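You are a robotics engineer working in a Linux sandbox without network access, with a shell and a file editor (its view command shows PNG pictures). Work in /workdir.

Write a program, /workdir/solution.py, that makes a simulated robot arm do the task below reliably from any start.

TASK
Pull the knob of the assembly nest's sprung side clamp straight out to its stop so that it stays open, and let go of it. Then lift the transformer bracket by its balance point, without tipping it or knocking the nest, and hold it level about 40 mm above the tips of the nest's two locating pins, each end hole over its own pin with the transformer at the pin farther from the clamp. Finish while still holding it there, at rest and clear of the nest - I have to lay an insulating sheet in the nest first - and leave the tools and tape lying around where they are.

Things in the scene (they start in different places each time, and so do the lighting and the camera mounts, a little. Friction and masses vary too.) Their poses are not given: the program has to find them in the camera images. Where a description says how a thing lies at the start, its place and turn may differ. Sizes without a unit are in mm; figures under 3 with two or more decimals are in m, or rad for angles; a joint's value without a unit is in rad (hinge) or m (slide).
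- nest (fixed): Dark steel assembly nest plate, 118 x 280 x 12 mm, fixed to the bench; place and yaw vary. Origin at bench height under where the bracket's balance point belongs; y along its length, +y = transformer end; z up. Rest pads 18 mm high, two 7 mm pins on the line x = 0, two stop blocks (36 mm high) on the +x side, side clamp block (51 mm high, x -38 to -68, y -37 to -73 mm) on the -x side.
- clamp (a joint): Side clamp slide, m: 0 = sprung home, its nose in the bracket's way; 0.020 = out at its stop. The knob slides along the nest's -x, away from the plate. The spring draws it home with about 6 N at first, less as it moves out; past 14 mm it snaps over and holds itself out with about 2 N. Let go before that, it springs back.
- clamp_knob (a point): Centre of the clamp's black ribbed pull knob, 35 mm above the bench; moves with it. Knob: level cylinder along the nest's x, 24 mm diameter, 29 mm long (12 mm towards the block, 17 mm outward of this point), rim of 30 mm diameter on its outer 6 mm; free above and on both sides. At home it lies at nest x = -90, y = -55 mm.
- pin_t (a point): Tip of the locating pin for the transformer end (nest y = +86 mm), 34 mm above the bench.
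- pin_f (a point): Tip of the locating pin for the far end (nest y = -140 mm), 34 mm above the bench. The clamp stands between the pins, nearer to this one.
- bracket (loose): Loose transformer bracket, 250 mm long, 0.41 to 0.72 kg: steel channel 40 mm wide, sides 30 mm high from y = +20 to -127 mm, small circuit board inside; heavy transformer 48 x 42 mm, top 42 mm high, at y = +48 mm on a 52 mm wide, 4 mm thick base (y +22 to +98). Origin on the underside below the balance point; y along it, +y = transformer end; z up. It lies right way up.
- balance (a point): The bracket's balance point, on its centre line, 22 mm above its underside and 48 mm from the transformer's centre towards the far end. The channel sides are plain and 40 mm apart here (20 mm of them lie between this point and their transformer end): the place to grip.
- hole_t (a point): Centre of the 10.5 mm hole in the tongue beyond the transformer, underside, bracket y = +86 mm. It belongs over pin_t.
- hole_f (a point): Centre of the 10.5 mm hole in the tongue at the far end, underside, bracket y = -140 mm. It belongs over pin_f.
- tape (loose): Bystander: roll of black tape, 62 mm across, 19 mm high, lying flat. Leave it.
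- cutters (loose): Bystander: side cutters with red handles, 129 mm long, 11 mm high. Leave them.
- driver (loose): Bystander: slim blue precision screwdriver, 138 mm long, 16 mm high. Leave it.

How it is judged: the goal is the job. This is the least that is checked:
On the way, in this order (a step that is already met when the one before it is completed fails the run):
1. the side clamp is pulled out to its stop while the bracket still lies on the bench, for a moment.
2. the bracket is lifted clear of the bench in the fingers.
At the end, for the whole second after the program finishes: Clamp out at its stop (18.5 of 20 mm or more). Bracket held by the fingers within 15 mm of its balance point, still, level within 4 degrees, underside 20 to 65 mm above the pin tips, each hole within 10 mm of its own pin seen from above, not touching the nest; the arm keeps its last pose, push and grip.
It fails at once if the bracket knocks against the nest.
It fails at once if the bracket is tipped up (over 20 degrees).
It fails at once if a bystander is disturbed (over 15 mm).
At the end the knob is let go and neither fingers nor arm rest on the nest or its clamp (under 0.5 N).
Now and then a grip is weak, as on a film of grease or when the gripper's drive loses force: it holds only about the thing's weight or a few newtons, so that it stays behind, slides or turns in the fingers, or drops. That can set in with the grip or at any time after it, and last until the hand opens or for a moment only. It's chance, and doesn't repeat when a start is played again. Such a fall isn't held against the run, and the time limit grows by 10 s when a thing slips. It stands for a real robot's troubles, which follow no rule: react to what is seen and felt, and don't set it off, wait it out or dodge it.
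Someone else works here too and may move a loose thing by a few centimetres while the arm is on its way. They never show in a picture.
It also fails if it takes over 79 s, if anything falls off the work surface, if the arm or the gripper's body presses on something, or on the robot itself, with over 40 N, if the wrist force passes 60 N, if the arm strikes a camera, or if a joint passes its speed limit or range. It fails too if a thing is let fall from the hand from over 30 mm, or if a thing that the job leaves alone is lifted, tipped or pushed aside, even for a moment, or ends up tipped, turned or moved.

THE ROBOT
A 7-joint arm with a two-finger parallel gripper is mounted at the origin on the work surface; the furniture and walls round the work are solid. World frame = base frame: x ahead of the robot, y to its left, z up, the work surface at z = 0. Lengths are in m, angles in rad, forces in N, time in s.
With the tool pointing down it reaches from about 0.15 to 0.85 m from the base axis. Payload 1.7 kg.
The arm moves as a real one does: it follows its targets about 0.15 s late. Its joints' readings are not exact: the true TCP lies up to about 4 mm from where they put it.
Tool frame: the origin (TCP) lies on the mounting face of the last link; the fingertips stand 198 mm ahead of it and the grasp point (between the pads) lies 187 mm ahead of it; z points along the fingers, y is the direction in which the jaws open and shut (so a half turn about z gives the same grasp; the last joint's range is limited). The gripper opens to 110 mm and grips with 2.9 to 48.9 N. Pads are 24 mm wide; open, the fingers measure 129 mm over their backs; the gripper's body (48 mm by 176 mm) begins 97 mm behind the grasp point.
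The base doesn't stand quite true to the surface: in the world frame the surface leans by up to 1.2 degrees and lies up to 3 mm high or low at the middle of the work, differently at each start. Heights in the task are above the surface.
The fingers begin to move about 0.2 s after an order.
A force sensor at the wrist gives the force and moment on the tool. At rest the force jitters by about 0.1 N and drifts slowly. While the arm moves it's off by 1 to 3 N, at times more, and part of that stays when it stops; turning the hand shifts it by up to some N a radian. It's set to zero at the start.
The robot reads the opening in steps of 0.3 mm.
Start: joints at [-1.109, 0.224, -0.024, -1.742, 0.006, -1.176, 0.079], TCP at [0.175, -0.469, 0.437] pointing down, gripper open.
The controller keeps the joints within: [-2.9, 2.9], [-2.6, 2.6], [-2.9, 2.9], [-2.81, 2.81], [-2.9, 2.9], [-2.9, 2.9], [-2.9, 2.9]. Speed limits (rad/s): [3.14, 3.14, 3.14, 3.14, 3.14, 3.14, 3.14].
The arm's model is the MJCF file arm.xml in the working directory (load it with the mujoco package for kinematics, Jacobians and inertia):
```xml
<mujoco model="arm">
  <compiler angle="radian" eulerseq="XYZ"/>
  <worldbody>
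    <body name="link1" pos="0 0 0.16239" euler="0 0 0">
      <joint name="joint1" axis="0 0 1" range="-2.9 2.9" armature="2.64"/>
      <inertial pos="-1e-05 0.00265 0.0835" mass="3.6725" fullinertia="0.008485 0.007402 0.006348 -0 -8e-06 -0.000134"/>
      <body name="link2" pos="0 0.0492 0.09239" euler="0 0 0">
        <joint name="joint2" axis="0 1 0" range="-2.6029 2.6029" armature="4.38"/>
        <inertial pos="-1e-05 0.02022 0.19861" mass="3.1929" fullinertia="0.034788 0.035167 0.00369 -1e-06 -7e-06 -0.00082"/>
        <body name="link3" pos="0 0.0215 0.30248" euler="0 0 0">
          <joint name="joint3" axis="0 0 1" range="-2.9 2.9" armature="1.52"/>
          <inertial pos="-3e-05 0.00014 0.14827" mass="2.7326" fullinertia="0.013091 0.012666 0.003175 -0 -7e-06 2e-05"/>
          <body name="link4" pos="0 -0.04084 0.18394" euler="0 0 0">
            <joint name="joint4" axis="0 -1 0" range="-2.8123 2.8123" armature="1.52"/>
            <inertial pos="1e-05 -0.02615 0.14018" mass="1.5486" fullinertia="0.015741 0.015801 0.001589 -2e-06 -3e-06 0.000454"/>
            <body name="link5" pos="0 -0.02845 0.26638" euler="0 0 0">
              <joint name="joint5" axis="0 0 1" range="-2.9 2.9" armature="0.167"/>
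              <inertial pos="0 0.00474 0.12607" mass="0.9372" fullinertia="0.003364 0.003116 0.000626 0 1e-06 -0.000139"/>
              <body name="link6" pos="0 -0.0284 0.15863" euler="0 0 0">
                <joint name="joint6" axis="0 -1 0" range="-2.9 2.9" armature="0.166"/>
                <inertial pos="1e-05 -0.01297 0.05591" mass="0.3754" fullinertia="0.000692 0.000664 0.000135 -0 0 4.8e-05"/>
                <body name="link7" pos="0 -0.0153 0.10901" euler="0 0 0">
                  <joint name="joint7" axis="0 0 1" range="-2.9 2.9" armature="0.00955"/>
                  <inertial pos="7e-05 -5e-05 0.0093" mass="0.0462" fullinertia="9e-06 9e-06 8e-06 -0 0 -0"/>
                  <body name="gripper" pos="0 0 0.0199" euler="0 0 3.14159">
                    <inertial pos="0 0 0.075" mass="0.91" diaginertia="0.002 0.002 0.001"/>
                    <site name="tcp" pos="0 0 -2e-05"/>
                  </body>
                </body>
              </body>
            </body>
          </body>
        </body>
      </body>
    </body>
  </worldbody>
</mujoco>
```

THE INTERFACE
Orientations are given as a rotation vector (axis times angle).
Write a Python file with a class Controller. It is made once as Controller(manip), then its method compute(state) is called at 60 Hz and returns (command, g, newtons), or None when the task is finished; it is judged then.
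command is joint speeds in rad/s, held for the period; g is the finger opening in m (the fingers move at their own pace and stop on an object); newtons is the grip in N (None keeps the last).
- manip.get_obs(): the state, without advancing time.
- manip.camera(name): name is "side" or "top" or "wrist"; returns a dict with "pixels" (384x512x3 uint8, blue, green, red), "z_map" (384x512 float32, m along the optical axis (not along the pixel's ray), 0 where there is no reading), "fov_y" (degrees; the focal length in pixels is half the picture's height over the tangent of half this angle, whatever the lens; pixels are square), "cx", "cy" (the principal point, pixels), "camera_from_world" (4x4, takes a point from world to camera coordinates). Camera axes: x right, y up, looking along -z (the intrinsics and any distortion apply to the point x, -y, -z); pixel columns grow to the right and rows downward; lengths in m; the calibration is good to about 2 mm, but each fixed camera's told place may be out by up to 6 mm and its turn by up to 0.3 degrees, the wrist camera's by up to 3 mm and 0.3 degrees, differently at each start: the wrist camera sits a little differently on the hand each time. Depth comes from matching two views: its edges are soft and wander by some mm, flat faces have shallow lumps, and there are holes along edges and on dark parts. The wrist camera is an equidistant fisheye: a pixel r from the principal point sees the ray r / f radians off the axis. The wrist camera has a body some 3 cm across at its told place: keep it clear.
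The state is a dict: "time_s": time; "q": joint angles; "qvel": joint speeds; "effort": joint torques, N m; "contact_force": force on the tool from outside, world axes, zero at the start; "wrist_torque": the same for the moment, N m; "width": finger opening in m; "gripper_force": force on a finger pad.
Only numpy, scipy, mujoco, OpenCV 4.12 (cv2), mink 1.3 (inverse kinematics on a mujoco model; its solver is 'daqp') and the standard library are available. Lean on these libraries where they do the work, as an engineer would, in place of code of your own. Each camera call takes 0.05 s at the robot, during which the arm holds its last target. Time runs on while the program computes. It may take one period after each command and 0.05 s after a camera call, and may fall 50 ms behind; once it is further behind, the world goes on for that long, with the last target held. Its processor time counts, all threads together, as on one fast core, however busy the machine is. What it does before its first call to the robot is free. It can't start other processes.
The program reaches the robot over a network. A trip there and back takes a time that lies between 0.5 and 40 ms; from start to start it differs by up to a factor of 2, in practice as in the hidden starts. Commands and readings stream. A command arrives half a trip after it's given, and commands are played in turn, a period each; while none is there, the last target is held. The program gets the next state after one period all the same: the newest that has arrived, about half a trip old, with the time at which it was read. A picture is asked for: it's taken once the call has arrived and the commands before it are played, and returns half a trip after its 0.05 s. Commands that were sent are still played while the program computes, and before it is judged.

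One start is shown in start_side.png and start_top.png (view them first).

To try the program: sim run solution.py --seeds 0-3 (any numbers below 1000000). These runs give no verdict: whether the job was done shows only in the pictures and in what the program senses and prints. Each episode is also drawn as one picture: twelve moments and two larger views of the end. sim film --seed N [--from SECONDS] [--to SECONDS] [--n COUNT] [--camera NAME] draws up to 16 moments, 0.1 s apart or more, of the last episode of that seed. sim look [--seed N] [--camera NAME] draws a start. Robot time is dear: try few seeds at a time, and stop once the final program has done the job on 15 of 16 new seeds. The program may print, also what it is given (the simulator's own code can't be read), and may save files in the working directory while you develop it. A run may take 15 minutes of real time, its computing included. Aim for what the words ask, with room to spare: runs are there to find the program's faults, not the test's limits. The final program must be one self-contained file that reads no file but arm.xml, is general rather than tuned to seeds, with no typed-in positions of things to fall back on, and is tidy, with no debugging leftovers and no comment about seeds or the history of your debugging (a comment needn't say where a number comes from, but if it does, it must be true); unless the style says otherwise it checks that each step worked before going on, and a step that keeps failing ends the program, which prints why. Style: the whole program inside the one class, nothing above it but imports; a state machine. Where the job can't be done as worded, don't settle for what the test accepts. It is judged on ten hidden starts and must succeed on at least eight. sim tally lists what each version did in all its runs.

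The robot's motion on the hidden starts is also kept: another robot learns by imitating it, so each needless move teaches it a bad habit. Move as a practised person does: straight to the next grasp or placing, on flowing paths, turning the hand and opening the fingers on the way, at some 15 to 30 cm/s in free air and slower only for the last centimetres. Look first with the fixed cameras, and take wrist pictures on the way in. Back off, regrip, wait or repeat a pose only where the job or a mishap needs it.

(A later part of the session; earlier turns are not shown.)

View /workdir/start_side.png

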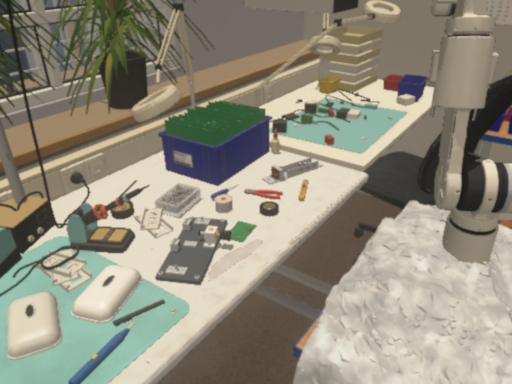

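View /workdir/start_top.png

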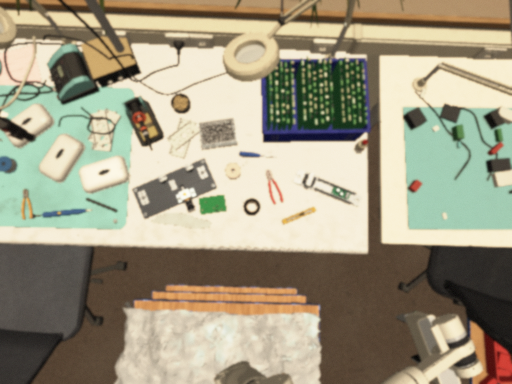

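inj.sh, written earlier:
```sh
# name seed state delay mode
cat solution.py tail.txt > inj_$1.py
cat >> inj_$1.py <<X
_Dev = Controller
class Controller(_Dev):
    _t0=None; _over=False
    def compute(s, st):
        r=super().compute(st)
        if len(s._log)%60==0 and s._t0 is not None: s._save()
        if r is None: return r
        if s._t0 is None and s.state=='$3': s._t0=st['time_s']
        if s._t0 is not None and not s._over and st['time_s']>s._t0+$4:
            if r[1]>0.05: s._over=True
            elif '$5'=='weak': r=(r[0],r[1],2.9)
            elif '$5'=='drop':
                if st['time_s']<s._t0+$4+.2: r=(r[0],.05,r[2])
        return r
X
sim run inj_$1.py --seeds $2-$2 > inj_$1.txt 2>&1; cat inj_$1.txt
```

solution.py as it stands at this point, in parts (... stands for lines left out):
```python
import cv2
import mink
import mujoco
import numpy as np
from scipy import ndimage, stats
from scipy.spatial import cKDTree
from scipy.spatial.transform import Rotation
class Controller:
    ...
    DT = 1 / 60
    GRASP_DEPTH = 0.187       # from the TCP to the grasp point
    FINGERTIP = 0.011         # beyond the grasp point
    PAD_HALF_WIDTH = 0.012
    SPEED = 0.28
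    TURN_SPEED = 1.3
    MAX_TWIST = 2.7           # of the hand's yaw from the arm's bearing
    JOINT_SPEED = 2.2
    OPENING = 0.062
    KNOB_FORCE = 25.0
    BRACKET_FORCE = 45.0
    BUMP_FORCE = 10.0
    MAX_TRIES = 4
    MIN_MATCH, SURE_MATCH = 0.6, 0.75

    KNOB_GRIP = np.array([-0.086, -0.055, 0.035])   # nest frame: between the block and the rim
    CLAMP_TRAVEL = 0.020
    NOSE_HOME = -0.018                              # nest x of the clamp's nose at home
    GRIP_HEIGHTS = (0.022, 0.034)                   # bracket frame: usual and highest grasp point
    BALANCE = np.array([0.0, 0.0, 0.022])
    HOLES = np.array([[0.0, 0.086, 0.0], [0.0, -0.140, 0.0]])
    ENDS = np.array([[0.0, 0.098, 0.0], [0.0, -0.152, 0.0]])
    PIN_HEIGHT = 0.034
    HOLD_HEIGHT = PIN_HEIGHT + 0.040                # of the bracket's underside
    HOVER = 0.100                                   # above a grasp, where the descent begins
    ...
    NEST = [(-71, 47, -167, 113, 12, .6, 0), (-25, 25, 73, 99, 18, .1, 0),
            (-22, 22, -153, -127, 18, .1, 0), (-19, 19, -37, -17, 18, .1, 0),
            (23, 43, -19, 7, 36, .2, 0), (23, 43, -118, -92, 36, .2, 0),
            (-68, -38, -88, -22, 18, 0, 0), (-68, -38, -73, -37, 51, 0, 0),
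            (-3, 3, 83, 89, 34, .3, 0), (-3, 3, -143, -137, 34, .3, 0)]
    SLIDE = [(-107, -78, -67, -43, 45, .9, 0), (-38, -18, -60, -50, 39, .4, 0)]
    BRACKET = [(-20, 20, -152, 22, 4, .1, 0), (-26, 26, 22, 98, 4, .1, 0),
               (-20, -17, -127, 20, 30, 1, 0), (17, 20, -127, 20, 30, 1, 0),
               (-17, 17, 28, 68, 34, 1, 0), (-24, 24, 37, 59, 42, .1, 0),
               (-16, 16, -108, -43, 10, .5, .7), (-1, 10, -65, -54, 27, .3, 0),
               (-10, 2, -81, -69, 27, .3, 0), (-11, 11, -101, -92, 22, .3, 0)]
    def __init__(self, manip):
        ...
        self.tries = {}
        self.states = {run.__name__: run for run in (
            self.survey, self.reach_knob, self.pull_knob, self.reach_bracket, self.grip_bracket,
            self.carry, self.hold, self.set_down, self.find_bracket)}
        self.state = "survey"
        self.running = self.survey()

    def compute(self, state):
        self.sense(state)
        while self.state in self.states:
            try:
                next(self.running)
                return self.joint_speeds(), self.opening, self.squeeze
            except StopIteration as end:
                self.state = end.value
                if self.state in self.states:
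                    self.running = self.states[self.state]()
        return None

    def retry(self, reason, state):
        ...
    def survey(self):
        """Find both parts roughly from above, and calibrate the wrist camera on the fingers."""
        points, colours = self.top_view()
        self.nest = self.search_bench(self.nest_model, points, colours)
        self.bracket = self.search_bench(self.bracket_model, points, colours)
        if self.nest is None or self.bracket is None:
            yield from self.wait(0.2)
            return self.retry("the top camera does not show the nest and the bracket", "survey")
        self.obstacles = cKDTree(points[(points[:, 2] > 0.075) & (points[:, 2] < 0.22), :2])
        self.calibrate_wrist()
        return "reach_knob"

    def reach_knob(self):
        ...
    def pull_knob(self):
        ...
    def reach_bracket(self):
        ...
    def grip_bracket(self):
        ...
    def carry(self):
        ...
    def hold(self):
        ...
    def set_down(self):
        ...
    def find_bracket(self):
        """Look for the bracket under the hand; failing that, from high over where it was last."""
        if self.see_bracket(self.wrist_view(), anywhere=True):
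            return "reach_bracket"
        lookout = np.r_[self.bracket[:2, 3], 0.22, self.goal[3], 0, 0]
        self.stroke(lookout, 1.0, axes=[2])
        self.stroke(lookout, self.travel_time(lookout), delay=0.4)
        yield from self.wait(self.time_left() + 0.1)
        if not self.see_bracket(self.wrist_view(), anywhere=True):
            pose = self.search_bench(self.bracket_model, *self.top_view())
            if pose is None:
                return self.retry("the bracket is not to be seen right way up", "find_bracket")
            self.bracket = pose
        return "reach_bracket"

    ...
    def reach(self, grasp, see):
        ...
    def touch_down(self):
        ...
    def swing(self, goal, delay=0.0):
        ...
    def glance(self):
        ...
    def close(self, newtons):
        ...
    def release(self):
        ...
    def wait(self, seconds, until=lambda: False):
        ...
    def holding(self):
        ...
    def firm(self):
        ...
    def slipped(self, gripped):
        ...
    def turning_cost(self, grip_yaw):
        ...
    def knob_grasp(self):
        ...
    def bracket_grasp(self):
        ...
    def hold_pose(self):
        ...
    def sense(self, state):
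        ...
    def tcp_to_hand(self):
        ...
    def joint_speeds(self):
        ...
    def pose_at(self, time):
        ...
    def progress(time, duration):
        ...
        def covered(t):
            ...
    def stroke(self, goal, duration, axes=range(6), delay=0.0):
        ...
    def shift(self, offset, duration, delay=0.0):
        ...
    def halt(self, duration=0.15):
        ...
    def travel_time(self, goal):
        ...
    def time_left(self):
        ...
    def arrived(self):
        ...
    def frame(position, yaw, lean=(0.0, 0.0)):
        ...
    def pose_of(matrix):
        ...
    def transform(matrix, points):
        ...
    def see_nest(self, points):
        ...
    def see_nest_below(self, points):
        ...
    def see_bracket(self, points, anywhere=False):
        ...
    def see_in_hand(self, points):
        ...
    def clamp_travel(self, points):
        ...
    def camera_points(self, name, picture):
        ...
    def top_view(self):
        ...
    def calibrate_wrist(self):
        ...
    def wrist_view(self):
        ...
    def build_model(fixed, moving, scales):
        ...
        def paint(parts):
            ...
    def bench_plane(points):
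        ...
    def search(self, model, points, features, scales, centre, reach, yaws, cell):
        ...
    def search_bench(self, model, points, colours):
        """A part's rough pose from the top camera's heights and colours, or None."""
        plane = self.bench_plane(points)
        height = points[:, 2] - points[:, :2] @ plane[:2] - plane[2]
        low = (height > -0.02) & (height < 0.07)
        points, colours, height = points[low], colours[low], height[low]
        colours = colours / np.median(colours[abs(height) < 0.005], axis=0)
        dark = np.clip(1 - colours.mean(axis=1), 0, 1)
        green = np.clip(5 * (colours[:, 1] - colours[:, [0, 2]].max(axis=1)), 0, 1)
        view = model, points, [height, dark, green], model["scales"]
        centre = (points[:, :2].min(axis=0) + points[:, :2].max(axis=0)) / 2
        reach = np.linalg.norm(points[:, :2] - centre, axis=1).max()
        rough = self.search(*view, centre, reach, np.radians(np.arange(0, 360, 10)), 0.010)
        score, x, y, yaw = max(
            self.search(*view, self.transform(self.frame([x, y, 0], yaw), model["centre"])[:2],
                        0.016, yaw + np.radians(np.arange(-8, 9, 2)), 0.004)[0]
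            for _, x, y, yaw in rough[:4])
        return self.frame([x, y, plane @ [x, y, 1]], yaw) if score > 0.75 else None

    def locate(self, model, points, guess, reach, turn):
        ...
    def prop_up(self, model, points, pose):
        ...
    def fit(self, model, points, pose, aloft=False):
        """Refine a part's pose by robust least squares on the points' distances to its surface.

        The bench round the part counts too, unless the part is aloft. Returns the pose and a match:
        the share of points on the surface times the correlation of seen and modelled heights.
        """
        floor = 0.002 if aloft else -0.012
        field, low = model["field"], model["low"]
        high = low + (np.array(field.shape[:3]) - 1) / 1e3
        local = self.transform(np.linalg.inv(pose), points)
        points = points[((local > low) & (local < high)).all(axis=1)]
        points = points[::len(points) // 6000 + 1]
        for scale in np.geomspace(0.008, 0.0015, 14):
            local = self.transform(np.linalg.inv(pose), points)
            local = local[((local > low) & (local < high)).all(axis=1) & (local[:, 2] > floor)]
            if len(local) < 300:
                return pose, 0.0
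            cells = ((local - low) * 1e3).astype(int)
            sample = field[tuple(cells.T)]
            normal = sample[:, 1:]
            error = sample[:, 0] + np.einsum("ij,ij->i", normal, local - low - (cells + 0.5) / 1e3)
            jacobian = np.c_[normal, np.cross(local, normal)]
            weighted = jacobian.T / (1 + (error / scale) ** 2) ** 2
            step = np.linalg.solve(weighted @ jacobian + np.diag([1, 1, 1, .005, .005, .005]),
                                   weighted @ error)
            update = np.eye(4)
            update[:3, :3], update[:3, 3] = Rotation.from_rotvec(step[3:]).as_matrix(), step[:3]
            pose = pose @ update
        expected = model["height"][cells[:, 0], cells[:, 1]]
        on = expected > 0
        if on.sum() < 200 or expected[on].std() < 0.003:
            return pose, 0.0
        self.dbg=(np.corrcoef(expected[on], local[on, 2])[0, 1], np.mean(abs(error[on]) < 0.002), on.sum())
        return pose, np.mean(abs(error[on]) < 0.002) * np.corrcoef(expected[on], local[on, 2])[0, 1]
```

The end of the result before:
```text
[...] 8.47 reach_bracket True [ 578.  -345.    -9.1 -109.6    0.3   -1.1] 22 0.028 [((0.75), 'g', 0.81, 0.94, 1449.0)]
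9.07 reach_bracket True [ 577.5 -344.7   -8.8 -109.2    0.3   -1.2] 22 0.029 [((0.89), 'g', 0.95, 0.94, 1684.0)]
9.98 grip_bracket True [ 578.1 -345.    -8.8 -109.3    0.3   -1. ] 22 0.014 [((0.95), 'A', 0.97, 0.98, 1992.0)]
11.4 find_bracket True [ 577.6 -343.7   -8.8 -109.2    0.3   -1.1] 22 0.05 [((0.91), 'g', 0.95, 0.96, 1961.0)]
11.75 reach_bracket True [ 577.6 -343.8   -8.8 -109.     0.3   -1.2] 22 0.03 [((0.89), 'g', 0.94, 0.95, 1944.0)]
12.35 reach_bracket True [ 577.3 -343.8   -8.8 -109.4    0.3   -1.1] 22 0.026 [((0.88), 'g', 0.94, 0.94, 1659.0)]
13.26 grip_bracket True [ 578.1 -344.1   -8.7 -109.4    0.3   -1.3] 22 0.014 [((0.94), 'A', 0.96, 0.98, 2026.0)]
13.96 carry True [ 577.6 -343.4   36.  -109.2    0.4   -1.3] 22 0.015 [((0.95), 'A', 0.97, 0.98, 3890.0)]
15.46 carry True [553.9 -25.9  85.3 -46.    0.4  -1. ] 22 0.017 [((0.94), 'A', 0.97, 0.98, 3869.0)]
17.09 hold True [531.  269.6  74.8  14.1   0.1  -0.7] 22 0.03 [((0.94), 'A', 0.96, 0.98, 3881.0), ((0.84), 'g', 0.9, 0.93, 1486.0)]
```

```bash
cd /workdir; python - <<'E'
s=open('solution.py').read()
def R(a,b):
    global s
    assert a in s,a
    s=s.replace(a,b)
R("        self.dbg=(np.corrcoef(expected[on], local[on, 2])[0, 1], np.mean(abs(error[on]) < 0.002), on.sum())\n","")
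R("= 0.6, 0.75","= 0.63, 0.75")
R("if score > 0.75 else","if score > 0.7 else")
R("            pose = self.search_bench(self.bracket_model, *self.top_view())\n","""            points, colours = self.top_view()
            near = np.linalg.norm(points[:, :2] - lookout[:2], axis=1) < 0.35
            pose = self.search_bench(self.bracket_model, points[near], colours[near])
""")
open('solution.py','w').write(s)
t=open('inj.sh').read()
t=t.replace("            elif '$5'=='drop':","            elif '$5'=='soft': r=(r[0],r[1],15)\n            elif '$5'=='drop':")
t=t.replace("    def compute","""    def see_bracket(s,*a,**k):
        r=super().see_bracket(*a,**k)
        if '$5'=='late' and not s._over: s._over=True; s.bracket=s.bracket.copy(); s.bracket[:2,3]+=[.02,-.02]
        return r
    def compute""")
t=t.replace("cat inj_$1.txt","grep -v 'grip h' inj_$1.txt | sed 's/(forces.*limit)//'")
open('inj.sh','w').write(t)
E
sh inj.sh b 21 carry 1.2 drop; sh inj.sh d 23 carry 2.2 soft;  sh inj.sh e 24 carry 2.3 drop; sh inj.sh f 25 none 0 late; sh inj.sh g 26 pull_knob 0.65 drop
```

```text
seed 21: ran (17.54 s, 0.39 s of it while the program computed)
  peaks : {'wrist_N': 8.62, 'joint_speed': 0.23}
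  printed:
    0.00 reach_knob w=0.1103 gf=0.0 F=[0. 0. 0.]
       nest [589.0, 276.3, -3.6, 33.0, 1.3, 0.9] 0.85 t 3.33
       nest [588.6, 276.2, -3.3, 33.0, 1.2, 0.9] 0.87 t 3.94
    4.45 pull_knob w=0.0619 gf=0.0 F=[-0.3 -0.5  0.8]
       travel 18.9
    6.05 reach_bracket w=0.0440 gf=0.0 F=[-0.4 -0.1 -0.1]
       brkt [679.6, -183.9, -0.4, -49.8, 1.2, 0.7] 0.83 t 7.97
       brkt [679.0, -183.5, -0.8, -49.6, 1.2, 0.6] 0.89 t 8.58
    9.08 grip_bracket w=0.0619 gf=0.0 F=[ 0.8 -1.2 -1.4]
       hand [-0.3  0.2 -1.2] [ 0.1  0.  -0. ] 0.94 t 9.48
       bow 0 side 1.0
    9.48 carry w=0.0398 gf=40.8 F=[-1.5  0.5  3.3]
       hand [-0.4  0.5 -1.2] [-0.2  0.1  0.5] 0.93 t 10.18
    10.9 s: the grip on the bracket gave way; going to set_down.
       bow 0 side 1.0
    10.93 set_down w=0.0403 gf=0.0 F=[-2.2  0.5 -0.9]
       brkt [653.8, -33.5, -1.4, -27.0, 1.2, 0.7] 0.04 t 11.34
       hand [-42.4 -14.9 -61.2] [ 1.  -9.2 -7.9] 0.82 t 11.34
    11.34 reach_bracket w=0.0585 gf=0.0 F=[ 0.1  0.4 -0.2]
       brkt [654.4, -35.2, -1.6, -26.2, 1.2, 0.6] 0.06 t 12.44
       hand [ -8.2  -0.9 -54.4] [-0.4 -0.1 -0.1] 0.92 t 12.44
    12.95 grip_bracket w=0.0619 gf=0.0 F=[-0.7  0.6  0.7]
       hand [-0.3  0.3 -0.9] [ 0.  -0.   0.5] 0.93 t 13.35
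       bow 0 side 1.0
    13.35 carry w=0.0398 gf=38.8 F=[-1.5 -0.2 -0.7]
       hand [-0.4  0.1 -1. ] [0.2 0.  0.3] 0.94 t 14.05
       hand [-0.3  0.5 -0.9] [0.2 0.  0.5] 0.93 t 14.55
    15.77 hold w=0.0398 gf=45.0 F=[ 0.8  1.1 -6.1]
       hand [-0.4  0.4 -1. ] [-0.  -0.   0.4] 0.94 t 16.17
       nest [588.5, 275.7, -3.0, 32.8, 1.1, 0.7] 0.82 t 16.17
    Holding the bracket 40 mm above the pins, holes within 1.2 mm, tilt 0.2 degrees.
    16.17 done w=0.0398 gf=45.0 F=[ 0.2 -0.1 -6.7]
    1799225281.75
seed 21 drawn, picture: /workdir/pics/film_40_21.png
1 run
seed 23: ran (21.07 s, 0.42 s of it while the program computed)
  peaks : {'wrist_N': 9.21, 'joint_speed': 0.56}; upsets: ['bracket was moved 27 mm at 7.8 s']
  printed:
    0.00 reach_knob w=0.1103 gf=0.0 F=[0. 0. 0.]
       nest [604.0, 281.1, -1.4, 12.2, -0.0, 0.9] 0.85 t 3.33
       nest [604.4, 280.7, -1.0, 11.9, -0.0, 0.9] 0.87 t 3.95
    4.47 pull_knob w=0.0619 gf=0.0 F=[-1.2  0.2 -0.1]
       travel 19.5
    6.07 reach_bracket w=0.0440 gf=0.0 F=[-0.8  0.2  0.2]
       brkt [607.6, -277.4, 5.6, 134.9, -0.0, 0.8] 0.67 t 8.46
       hand [ -20.4  -77.8 -103.1] [-0.2  0.4  5.5] 0.69 t 8.46
       brkt [607.1, -278.1, 5.3, 135.4, -0.1, 0.8] 0.84 t 9.09
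    9.61 grip_bracket w=0.0619 gf=0.0 F=[-0.4  1.7 -1.5]
       hand [-0.3 -0.2 -1.2] [ 0.2  0.  -0.1] 0.81 t 10.01
       bow 20 side -1.0
    10.01 carry w=0.0398 gf=38.1 F=[-1.5 -0.2 -0.9]
       hand [-0.3 -0.3 -1.3] [ 0.1 -0.  -0.1] 0.83 t 10.72
       hand [-0.2 -0.3 -1.2] [ 0.  -0.  -0.1] 0.83 t 12.02
    12.2 s: the grip on the bracket gave way; going to set_down.
       bow 20 side -1.0
    12.25 set_down w=0.0400 gf=15.0 F=[-1.4 -0.4 -5. ]
       brkt [608.7, -278.9, 5.3, 135.4, -0.1, 0.7] 0.82 t 15.25
    15.25 reach_bracket w=0.0582 gf=0.0 F=[-0.5  0.2  0.2]
    15.59 grip_bracket w=0.0619 gf=0.0 F=[-0.7  0.5  0.2]
       hand [-0.6 -0.2 -0.4] [ 0.1  0.1 -0.1] 0.83 t 15.99
       bow 20 side -1.0
    15.99 carry w=0.0398 gf=38.6 F=[-3.2  2.4  5.6]
       hand [-0.6 -0.1 -0.5] [ 0.   0.  -0.1] 0.84 t 16.69
       hand [-0.6 -0.2 -0.5] [ 0.   0.  -0.2] 0.83 t 18.01
    19.23 hold w=0.0398 gf=45.0 F=[ 1.   0.1 -6.5]
       hand [-0.6 -0.1 -0.5] [-0.1 -0.  -0.2] 0.83 t 19.65
       nest [602.8, 281.6, -0.6, 12.1, -0.0, 0.8] 0.86 t 19.65
    Holding the bracket 41 mm above the pins, holes within 3.0 mm, tilt 0.2 degrees.
    19.65 done w=0.0398 gf=45.0 F=[ 0.2 -0.4 -6.9]
    1799225315.24
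seed 23 drawn, picture: /workdir/pics/film_41_23.png
1 run
seed 24: ran (19.5 s, 0.57 s of it while the program computed)
  peaks : {'wrist_N': 9.54, 'joint_speed': 0.25}; upsets: ['bracket was moved 35 mm at 7.6 s']
  printed:
    0.00 reach_knob w=0.1103 gf=0.0 F=[0. 0. 0.]
       nest [588.1, 264.2, 1.9, 34.7, -0.5, -0.9] 0.87 t 3.29
       nest [588.5, 263.6, 1.7, 34.5, -0.5, -0.9] 0.87 t 3.91
    4.42 pull_knob w=0.0619 gf=0.0 F=[ 0.8 -0.6 -1.1]
       travel 19.8
    6.03 reach_bracket w=0.0440 gf=0.0 F=[ 0.  -0.5 -0.1]
       brkt [586.9, -287.3, -7.5, -96.9, -0.5, -1.0] 0.74 t 8.12
       hand [ -17.  -117.3  -94.4] [  0.9  -0.2 -10. ] 0.73 t 8.12
       brkt [585.9, -287.1, -7.5, -96.5, -0.5, -1.1] 0.89 t 8.81
    9.32 grip_bracket w=0.0619 gf=0.0 F=[-0.   0.6 -0.8]
       hand [-0.8 -0.1 -1.4] [-0.   0.2  0. ] 0.95 t 9.72
       bow 0 side 1.0
    9.72 carry w=0.0398 gf=40.0 F=[ 0.  -4.1 -0.2]
       hand [-0.9 -0.1 -1.5] [ 0.2  0.2 -0.6] 0.94 t 10.43
       hand [-0.9  0.  -1.4] [ 0.3  0.2 -0.1] 0.95 t 11.69
    12.3 s: the grip on the bracket gave way; going to set_down.
       bow 0 side 1.0
    12.27 set_down w=0.0403 gf=0.0 F=[-1.3  0.9 -1.2]
       brkt [543.8, 87.5, -1.0, 19.7, -0.7, -1.0] 0.05 t 12.68
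       hand [-82.2  69.1 -76.5] [-7.5 -2.4  6.3] 0.0 t 12.68
       brkt [489.1, 180.4, -0.1, -134.9, -1.0, -0.8] 0.07 t 12.68
       hand [ 14.7  96.9 -81. ] [   0.9   -8.9 -159.6] 0.0 t 12.68
       brkt [493.1, 183.4, -0.0, -141.0, -1.0, -0.9] 0.07 t 12.68
       hand [ 14.8  95.5 -77.9] [   2.2   -9.5 -163.1] 0.0 t 12.68
       brkt [540.9, 88.3, -0.9, 14.4, -0.8, -1.0] 0.04 t 12.68
       hand [-81.3  77.  -75.5] [-9.  -0.4  0.4] 0.0 t 12.68
       brkt [554.6, 91.4, -0.7, 32.0, -0.8, -0.9] 0.02 t 12.68
       hand [-81.6  63.4 -82.3] [ -5.  -10.4  13.6] 0.36 t 12.68
       brkt [503.4, 183.4, 0.2, -147.1, -1.0, -0.8] 0.05 t 12.68
       hand [ 17.2  90.3 -77.5] [   2.4   -8.8 -170.2] 0.0 t 12.68
    12.68 find_bracket w=0.0585 gf=0.0 F=[-0.3  0.   0.3]
       brkt [625.4, 140.7, 7.1, 0.6, -2.3, -3.7] 0.17 t 14.13
       hand [ -20.8  -33.3 -182. ] [ -3.5  -5.6 -20.5] 0.84 t 14.13
    14.13 reach_bracket w=0.0619 gf=0.0 F=[-0.  -0.4  0.1]
       brkt [626.7, 144.0, 7.4, 0.1, -0.9, -3.7] 0.16 t 15.1
       hand [ -8.    3.5 -93.3] [-0.5 -0.3 -0.3] 0.9 t 15.1
    15.61 grip_bracket w=0.0619 gf=0.0 F=[ 1.   0.1 -0.7]
       hand [-0.   0.2 -7.6] [-0.1  0.1  0.4] 0.94 t 16.01
       bow 0 side 1.0
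    16.01 carry w=0.0398 gf=37.3 F=[-1.7 -0.5  0.4]
       hand [ 0.1  0.4 -7.7] [-0.1  0.1  0.6] 0.95 t 16.71
       hand [ 0.1  0.4 -7.7] [-0.2  0.1  0.1] 0.95 t 17.11
    17.71 hold w=0.0398 gf=45.0 F=[ 0.5  0.7 -5.5]
       hand [ 0.1  0.4 -7.7] [-0.1  0.1  0.5] 0.95 t 18.12
       nest [588.6, 263.4, 1.6, 34.8, -0.4, -0.7] 0.86 t 18.12
    Holding the bracket 41 mm above the pins, holes within 0.6 mm, tilt 0.3 degrees.
    18.12 done w=0.0398 gf=45.0 F=[ 0.3  0.2 -5.9]
    1799225351.29
seed 24 drawn, picture: /workdir/pics/film_42_24.png
1 run
seed 25: ran (16.37 s, 0.38 s of it while the program computed)
  peaks : {'wrist_N': 8.63, 'joint_speed': 0.23}
  printed:
    0.00 reach_knob w=0.1103 gf=0.0 F=[0. 0. 0.]
       nest [617.9, 289.6, -2.8, 28.4, 1.1, 0.4] 0.86 t 3.35
       nest [617.8, 289.1, -3.2, 28.3, 1.1, 0.4] 0.89 t 3.97
    4.47 pull_knob w=0.0619 gf=0.0 F=[ 0.2  0.3 -0.6]
       travel 19.7
    6.08 reach_bracket w=0.0440 gf=0.0 F=[-0.6  0.5  0. ]
       brkt [577.9, -318.4, 0.4, -44.8, 1.2, 0.1] 0.81 t 8.46
       brkt [578.1, -318.4, 0.8, -44.5, 1.3, 0.0] 0.89 t 9.12
    9.1 s: moved (bracket); going to reach_bracket.
       brkt [578.2, -318.2, 0.6, -44.4, 1.2, 0.1] 0.91 t 10.28
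    10.80 grip_bracket w=0.0619 gf=0.0 F=[-0.8  0.6  1.4]
       hand [-0.5  0.1 -1.1] [0.2 0.  0. ] 0.95 t 11.2
       bow 0 side 1.0
    11.20 carry w=0.0398 gf=38.8 F=[-3.6  2.9  3.1]
       hand [-0.5 -0.  -1.2] [ 0.1  0.1 -0.4] 0.94 t 11.9
       hand [-0.6  0.2 -1.1] [0.1 0.1 0.1] 0.94 t 13.38
    14.60 hold w=0.0398 gf=45.0 F=[-0.1  0.7 -5.1]
       hand [-0.4 -0.2 -1.2] [ 0.1  0.  -0.5] 0.94 t 15.0
       nest [617.9, 287.9, -3.4, 28.5, 1.3, 0.6] 0.81 t 15.0
    Holding the bracket 41 mm above the pins, holes within 2.0 mm, tilt 0.3 degrees.
    15.00 done w=0.0398 gf=45.0 F=[-0.   0.3 -4.8]
    1799225392.12
seed 25 drawn, picture: /workdir/pics/film_43_25.png
1 run
seed 26: ran (16.41 s, 0.33 s of it while the program computed)
  peaks : {'wrist_N': 7.38, 'joint_speed': 0.36}
  printed:
    0.00 reach_knob w=0.1103 gf=0.0 F=[0. 0. 0.]
       nest [554.2, 303.1, -7.7, 43.9, 0.6, 0.6] 0.84 t 3.28
       nest [554.0, 302.5, -7.5, 43.9, 0.6, 0.6] 0.87 t 3.92
    4.44 pull_knob w=0.0619 gf=0.0 F=[-0.1 -1.1  0.1]
       travel -0.1
    6.0 s: the clamp did not stay out; going to reach_knob.
    6.03 reach_knob w=0.0423 gf=0.0 F=[-0.   0.2 -0.1]
    6.62 pull_knob w=0.0619 gf=0.0 F=[ 0.   0.2 -0.6]
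       travel 19.3
    8.24 reach_bracket w=0.0426 gf=0.0 F=[-0.1  0.3 -0.1]
       brkt [652.5, -160.0, -4.6, -5.7, 0.6, 0.6] 0.74 t 10.12
       hand [ -83.5  -66.2 -110.4] [1.  0.5 9.4] 0.74 t 10.12
       brkt [652.1, -159.6, -4.7, -5.4, 0.6, 0.5] 0.89 t 10.73
    11.26 grip_bracket w=0.0619 gf=0.0 F=[-0.6  0.5 -1. ]
       hand [ 0.6  0.1 -0.6] [ 0.1 -0.1 -0.2] 0.94 t 11.68
       bow 0 side 1.0
    11.68 carry w=0.0398 gf=45.0 F=[-0.3  0.6  3.7]
       hand [ 0.5  0.2 -0.6] [ 0.3 -0.  -0.1] 0.93 t 12.39
       hand [ 0.6  0.3 -0.6] [ 0.2 -0.1  0.1] 0.94 t 13.4
    14.62 hold w=0.0398 gf=45.0 F=[-0.3  0.9 -5.1]
       hand [ 0.6  0.  -0.6] [ 0.1 -0.1 -0.2] 0.94 t 15.03
       nest [554.1, 302.0, -7.1, 44.4, 0.4, 0.8] 0.86 t 15.03
    Holding the bracket 40 mm above the pins, holes within 2.0 mm, tilt 0.3 degrees.
    15.03 done w=0.0398 gf=45.0 F=[ 0.1 -0.5 -4.9]
    1799225425.27
seed 26 drawn, picture: /workdir/pics/film_44_26.png
1 run
```

```bash
cd /workdir; python plot.py 315.24 9 20; sed -n '/def survey/,/# -* seeing/p' solution.py
```

View /workdir/a.png

View /workdir/pics/film_42_24.png

```text
[0.021, 0.021, 0.022, 0.024, 0.025, 0.027, 0.029, 0.032, 0.038, 0.052, 0.056, 0.455]
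    def survey(self):
        """Find both parts roughly from above, and calibrate the wrist camera on the fingers."""
        points, colours = self.top_view()
        self.nest = self.search_bench(self.nest_model, points, colours)
        self.bracket = self.search_bench(self.bracket_model, points, colours)
        if self.nest is None or self.bracket is None:
            yield from self.wait(0.2)
            return self.retry("the top camera does not show the nest and the bracket", "survey")
        self.obstacles = cKDTree(points[(points[:, 2] > 0.075) & (points[:, 2] < 0.22), :2])
        self.calibrate_wrist()
        return "reach_knob"

    def reach_knob(self):
        mishap = yield from self.reach(self.knob_grasp, self.see_nest)
        if mishap:
            return self.retry(f"{mishap} (knob)", "reach_knob")
        return "pull_knob"

    def pull_knob(self):
        """Grip the knob, pull it to its stop, let go and see that the clamp stays out."""
        yield from self.close(self.KNOB_FORCE)
        outward = -self.nest[:3, 0]
        if 0.020 < self.obs["width"] < 0.033:
            rest = self.force.copy()
            self.shift(outward * (self.CLAMP_TRAVEL + 0.001), 0.7)
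            while not self.arrived():
                if (rest - self.force) @ outward > 15.0:
                    self.halt()
                    break
                yield
        self.opening = self.OPENING
        yield from self.wait(1.5, until=lambda: self.obs["width"] > 0.042)
        if self.clamp_travel(self.wrist_view()) < self.CLAMP_TRAVEL - 0.004:
            return self.retry("the clamp did not stay out", "reach_knob")
        return "reach_bracket"

    def reach_bracket(self):
        self.grip_yaw = min((np.pi / 2, -np.pi / 2), key=self.turning_cost)
        mishap = yield from self.reach(self.bracket_grasp, self.see_bracket)
        if mishap:
            return self.retry(f"{mishap} (bracket)",
                              "find_bracket" if mishap == "not seen" else "reach_bracket")
        return "grip_bracket"

    def grip_bracket(self):
        """Close on the channel and see that the grip is firm and at the balance point."""
        yield from self.close(self.BRACKET_FORCE)
        self.in_hand = np.linalg.inv(self.tool) @ self.bracket
        if (self.firm() and self.see_in_hand(self.wrist_view())
                and abs(self.transform(self.in_hand, self.BALANCE)[0]) < 0.006):
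            if self.free_place is None:
                self.free_place = self.tool @ self.in_hand
            return "carry"
        yield from self.release()
        return self.retry("no good grip on the bracket", "find_bracket")

    def carry(self):
        """Lift the bracket and swing it over the pins, watching the grip on the way."""
        gripped = self.in_hand
        goal = self.hold_pose()
        self.shift([0, 0, max(goal[2] + 0.010 - self.goal[2], 0.055)], 1.0)
        self.swing(goal, delay=0.55)
        self.stroke(goal, 0.8, delay=max(self.time_left() - 0.85, 0.8))
        looks = [self.clock + 0.6, self.clock + max(self.time_left() - 1.25, 1.0)]
        while self.firm():
            if self.arrived():
                return "hold"
            if looks and self.clock >= looks[0]:
                looks.pop(0)
                if not self.see_in_hand((yield from self.glance())) or self.slipped(gripped):
                    break
                if not looks:
                    self.stroke(self.hold_pose(), self.time_left())
            yield
        self.halt()
        return self.retry("the grip on the bracket gave way", "set_down")

    def hold(self):
        """At rest, check the grip and the bracket's place over the pins."""
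        gripped = self.in_hand
        yield from self.wait(0.4, until=lambda: not self.firm())
        points = self.wrist_view()
        if not self.firm() or not self.see_in_hand(points) or self.slipped(gripped):
            return self.retry("the grip on the bracket gave way", "set_down")
        self.see_nest_below(points)
        over = np.linalg.inv(self.nest) @ self.tool @ self.in_hand
        holes = self.transform(over, self.HOLES) - self.HOLES
        aside = np.linalg.norm(holes[:, :2], axis=1).max()
        tilt = np.degrees(np.arccos(min(over[2, 2], 1.0)))
        if aside > 0.004 or tilt > 2.0 or abs(over[2, 3] - self.HOLD_HEIGHT) > 0.006:
            self.stroke(self.goal + self.hold_pose() - self.pose_of(self.tool), 0.5)
            yield from self.wait(0.5, until=lambda: not self.firm())
            return self.retry("the holes are not over the pins", "hold")
        print(f"Holding the bracket {1e3 * (over[2, 3] - self.PIN_HEIGHT):.0f} mm above the pins, holes "
              f"within {1e3 * aside:.1f} mm, tilt {tilt:.1f} degrees.")
        return "done"

    def set_down(self):
        """Put a slipping bracket back where it lay, unless it is lost already, and open the hand."""
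        if self.holding():
            goal = self.pose_of(self.free_place @ np.linalg.inv(self.in_hand))
            height = max(self.goal[2] - goal[2], 0)
            if np.linalg.norm(goal[:2] - self.goal[:2]) > 0.02:
                self.swing(goal)
            self.stroke(goal, 0.3 + 8 * height, delay=max(self.time_left() - 0.4, 0))
            rest = self.force[2]
            yield from self.wait(self.time_left() + 0.1, until=lambda: (
                not self.holding() or self.force[2] - rest > 1.5 * self.BUMP_FORCE))
            self.halt()
        self.bracket = self.tool @ self.in_hand
        yield from self.release()
        return "find_bracket"

    def find_bracket(self):
        """Look for the bracket under the hand; failing that, from high over where it was last."""
        if self.see_bracket(self.wrist_view(), anywhere=True):
            return "reach_bracket"
        lookout = np.r_[self.bracket[:2, 3], 0.22, self.goal[3], 0, 0]
        self.stroke(lookout, 1.0, axes=[2])
        self.stroke(lookout, self.travel_time(lookout), delay=0.4)
        yield from self.wait(self.time_left() + 0.1)
        if not self.see_bracket(self.wrist_view(), anywhere=True):
            points, colours = self.top_view()
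            near = np.linalg.norm(points[:, :2] - lookout[:2], axis=1) < 0.35
            pose = self.search_bench(self.bracket_model, points[near], colours[near])
            if pose is None:
                return self.retry("the bracket is not to be seen right way up", "find_bracket")
            self.bracket = pose
        return "reach_bracket"

    # ---------------------------------------------------------------- steps shared by states

    def reach(self, grasp, see):
        """Arc over to a grasp and descend on it, looking on the way. Returns a mishap or None."""
        way = grasp() - self.goal
        aside, above = np.linalg.norm(way[:2]), -way[2]
        if aside < (0.025 if above < 0.015 else 0.008) and abs(way[3]) < 0.15:
            self.stroke(grasp(), 0.3 + 2.5 * np.linalg.norm(way[:3]) ** 0.5)
            return (yield from self.touch_down())

        rise = self.HOVER if aside > 0.06 else np.clip(above, 0.06, self.HOVER)
        hover = np.array([0, 0, rise, 0, 0, 0])
        duration = self.travel_time(grasp())
        self.stroke(grasp() + hover, 0.8 if above < rise else max(duration, 0.8), axes=[2])
        self.stroke(grasp() + hover, duration, delay=0.4 if above < 0.055 else 0.0)
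        if aside > 0.06:
            yield from self.wait(self.time_left() - 0.55)
            see((yield from self.glance()))
            self.stroke(grasp() + hover, max(self.travel_time(grasp()), self.time_left()))
        yield from self.wait(self.time_left() - (0.35 if rise > 0.09 else 0.2))

        self.stroke(grasp(), 1.1)
        yield from self.wait(0.4)
        seen = see((yield from self.glance()))
        way = grasp() - self.goal
        if not seen or np.linalg.norm(way[:2]) > 0.010 or abs(way[3]) > 0.15:
            self.halt()
            return "moved" if seen else "not seen"
        self.stroke(grasp(), 0.45)
        return (yield from self.touch_down())

    def touch_down(self):
        """Run out the motion until it is time to order the fingers shut; back off from a bump."""
        rest = self.force.copy()
        while self.time_left() > 0.15:
            if np.linalg.norm(self.force - rest) > self.BUMP_FORCE:
                self.halt(0.05)
                self.shift([0, 0, 0.06], 0.6)
                yield from self.wait(0.7)
                return "touched something"
            yield
        return None

    def swing(self, goal, delay=0.0):
        """Move the held bracket across, bowing towards the base if an end would pass near a wall."""
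        duration = self.travel_time(goal)
        inward = -np.r_[(goal + self.goal)[:2], 0]
        inward /= np.linalg.norm(inward)
        self.stroke(goal, duration, axes=[0, 1, 3, 4, 5], delay=delay)
        ends = self.transform(self.in_hand, self.ENDS)
        for _ in range(6):
            poses = [self.pose_at(self.clock + delay + t) for t in np.linspace(0, duration, 15)]
            path = [self.transform(self.frame(pose[:3], pose[3]), ends)[:, :2] for pose in poses]
            gaps = self.obstacles.query(path, k=[5], distance_upper_bound=0.1)[0].min(axis=(1, 2))
            if gaps.min() > min(0.055, gaps[0] - 0.005, gaps[-1] - 0.005):
                return
            self.shift(0.02 * inward, duration / 2, delay)
            self.shift(-0.02 * inward, duration / 2, delay + duration / 2)

    def glance(self):
        """A wrist view on the move: the path makes up, before and after, for the camera's pause."""
        self.hurry = 2
        while self.hurry:
            yield
        points = self.wrist_view()
        self.hurry = 2
        return points

    def close(self, newtons):
        """Close until the grip is felt, easing upwards if a fingertip stands on something."""
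        self.opening, self.squeeze = 0.0, newtons
        rest = self.force[2]
        for _ in self.wait(1.0, until=lambda: self.obs["gripper_force"] > 0.8 * newtons):
            if self.force[2] - rest > 7.0 and self.arrived():
                self.shift([0, 0, 0.003], 0.25)
            yield

    def release(self):
        self.opening = self.OPENING
        yield from self.wait(1.5, until=lambda: self.obs["width"] > self.OPENING - 0.004)

    def wait(self, seconds, until=lambda: False):
        end = self.clock + seconds
        while self.clock < end and not until():
            yield

    def holding(self):
        return 0.036 < self.obs["width"] < 0.044

    def firm(self):
        return self.holding() and self.obs["gripper_force"] > 0.7 * self.squeeze

    def slipped(self, gripped):
        """Whether the bracket has slid or turned in the fingers since it lay in them as gripped."""
        slide = self.transform(self.in_hand, self.BALANCE) - self.transform(gripped, self.BALANCE)
        turn = Rotation.from_matrix(gripped[:3, :3].T @ self.in_hand[:3, :3]).magnitude()
        return abs(slide[2]) > 0.0015 or abs(slide[0]) > 0.004 or turn > np.radians(2.5)

    def turning_cost(self, grip_yaw):
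        """How far the hand turns to the bracket and on to the nest, gripping this way round."""
        grasp, held = (self.pose_of(part @ self.frame([0, 0, 0], grip_yaw))
                       for part in (self.bracket, self.nest))
        twist = max(abs(pose[3] - np.arctan2(pose[1], pose[0])) for pose in (grasp, held))
        turning = abs(grasp[3] - self.goal[3]) + abs(held[3] - grasp[3])
        return turning + (100 * twist if twist > self.MAX_TWIST else 0)

    def knob_grasp(self):
        return self.pose_of(self.nest @ self.frame(self.KNOB_GRIP, 0.0))

    def bracket_grasp(self):
        return self.pose_of(self.bracket @ self.frame([0, 0, self.grip_height], self.grip_yaw))

    def hold_pose(self):
        held = self.nest @ self.frame([0, 0, self.HOLD_HEIGHT], 0.0)
        return self.pose_of(held @ np.linalg.inv(self.in_hand))

    # ---------------------------------------------------------------- motion

    def sense(self, state):
        """Update the measured hand frame (at the grasp point, z up the fingers) and the force."""
        self.obs = state
        self.actual.update(state["q"])
        tcp = self.actual.get_transform_frame_to_world("tcp", "site").as_matrix()
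        self.tool = tcp @ self.tcp_to_hand()
        if self.goal is None:
            self.target.update(state["q"])
            self.origin = self.pose_of(self.tool)
            self.goal = self.origin.copy()
            self.force = np.array(state["contact_force"])
        self.force += 0.4 * (state["contact_force"] - self.force)

    def tcp_to_hand(self):
        """The hand frame in the TCP frame; the transform is its own inverse."""
        flip = np.diag([1.0, -1.0, -1.0, 1.0])
        flip[2, 3] = self.GRASP_DEPTH
        return flip

    def joint_speeds(self):
        self.clock += self.DT * (2 if self.hurry else 1)
        self.hurry = max(self.hurry - 1, 0)
        pose = self.pose_at(self.clock)
        tcp = self.frame(pose[:3], pose[3], pose[4:]) @ self.tcp_to_hand()
        self.hand_task.set_target(mink.SE3.from_matrix(tcp))
        speeds = mink.solve_ik(self.target, [self.hand_task, self.elbow_task], self.DT, "daqp",
                               1e-6, limits=self.limits)
        self.target.integrate_inplace(speeds, self.DT)
        return speeds

    def pose_at(self, time):
        pose = self.origin.copy()
        for start, duration, change in self.strokes:
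            pose += change * self.progress(time - start, duration)
        return pose

    @staticmethod
    def progress(time, duration):
        """Share of a stroke done: constant speed between two raised-cosine ramps."""
        ramp = min(duration / 2, 0.6)

        def covered(t):
            if t > ramp:
                return t - ramp / 2
            return (t - ramp / np.pi * np.sin(np.pi * t / ramp)) / 2 if t > 0 else 0.0

        return (covered(time) - covered(time - duration + ramp)) / (duration - ramp)

    def stroke(self, goal, duration, axes=range(6), delay=0.0):
        """Add the stroke that makes the motion end at goal, along the given pose axes."""
        change = np.zeros(6)
        change[axes] = (goal - self.goal)[axes]
        self.strokes.append((self.clock + delay, duration, change))
        self.goal = self.goal + change

    def shift(self, offset, duration, delay=0.0):
        self.stroke(self.goal + np.r_[offset, 0, 0, 0], duration, delay=delay)

    def halt(self, duration=0.15):
        """Drop all strokes and brake smoothly."""
        pose = self.pose_at(self.clock)
        change = (pose - self.pose_at(self.clock - self.DT)) / self.DT * duration
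        self.origin, self.goal = pose - change / 2, pose + change / 2
        self.strokes = [(self.clock - duration, 2 * duration, change)]

    def travel_time(self, goal):
        change = goal - self.goal
        cruise = max(np.linalg.norm(change[:2]) / self.SPEED, abs(change[3]) / self.TURN_SPEED)
        return cruise + 0.6 if cruise > 0.6 else max(2 * np.sqrt(0.6 * cruise), 0.4)

    def time_left(self):
        return max((start + duration - self.clock for start, duration, _ in self.strokes), default=0)

    def arrived(self):
        return self.time_left() <= 0

    @staticmethod
    def frame(position, yaw, lean=(0.0, 0.0)):
        matrix = np.eye(4)
        turn = Rotation.from_rotvec([-lean[1], lean[0], 0]) * Rotation.from_rotvec([0, 0, yaw])
        matrix[:3, :3], matrix[:3, 3] = turn.as_matrix(), position
        return matrix

    @staticmethod
    def pose_of(matrix):
        """A frame as a hand pose; its yaw is taken within half a turn of the arm's bearing."""
        bearing = np.arctan2(matrix[1, 3], matrix[0, 3])
        yaw = np.arctan2(matrix[1, 0] - matrix[0, 1], matrix[0, 0] + matrix[1, 1])
        yaw = bearing + (yaw - bearing + np.pi) % (2 * np.pi) - np.pi
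        lean = matrix[:2, 2] / np.sinc(np.arccos(min(matrix[2, 2], 1.0)) / np.pi)
        return np.r_[matrix[:3, 3], yaw, lean]

    @staticmethod
    def transform(matrix, points):
        return points @ matrix[:3, :3].T + matrix[:3, 3]

    # ---------------------------------------------------------------- seeing
```

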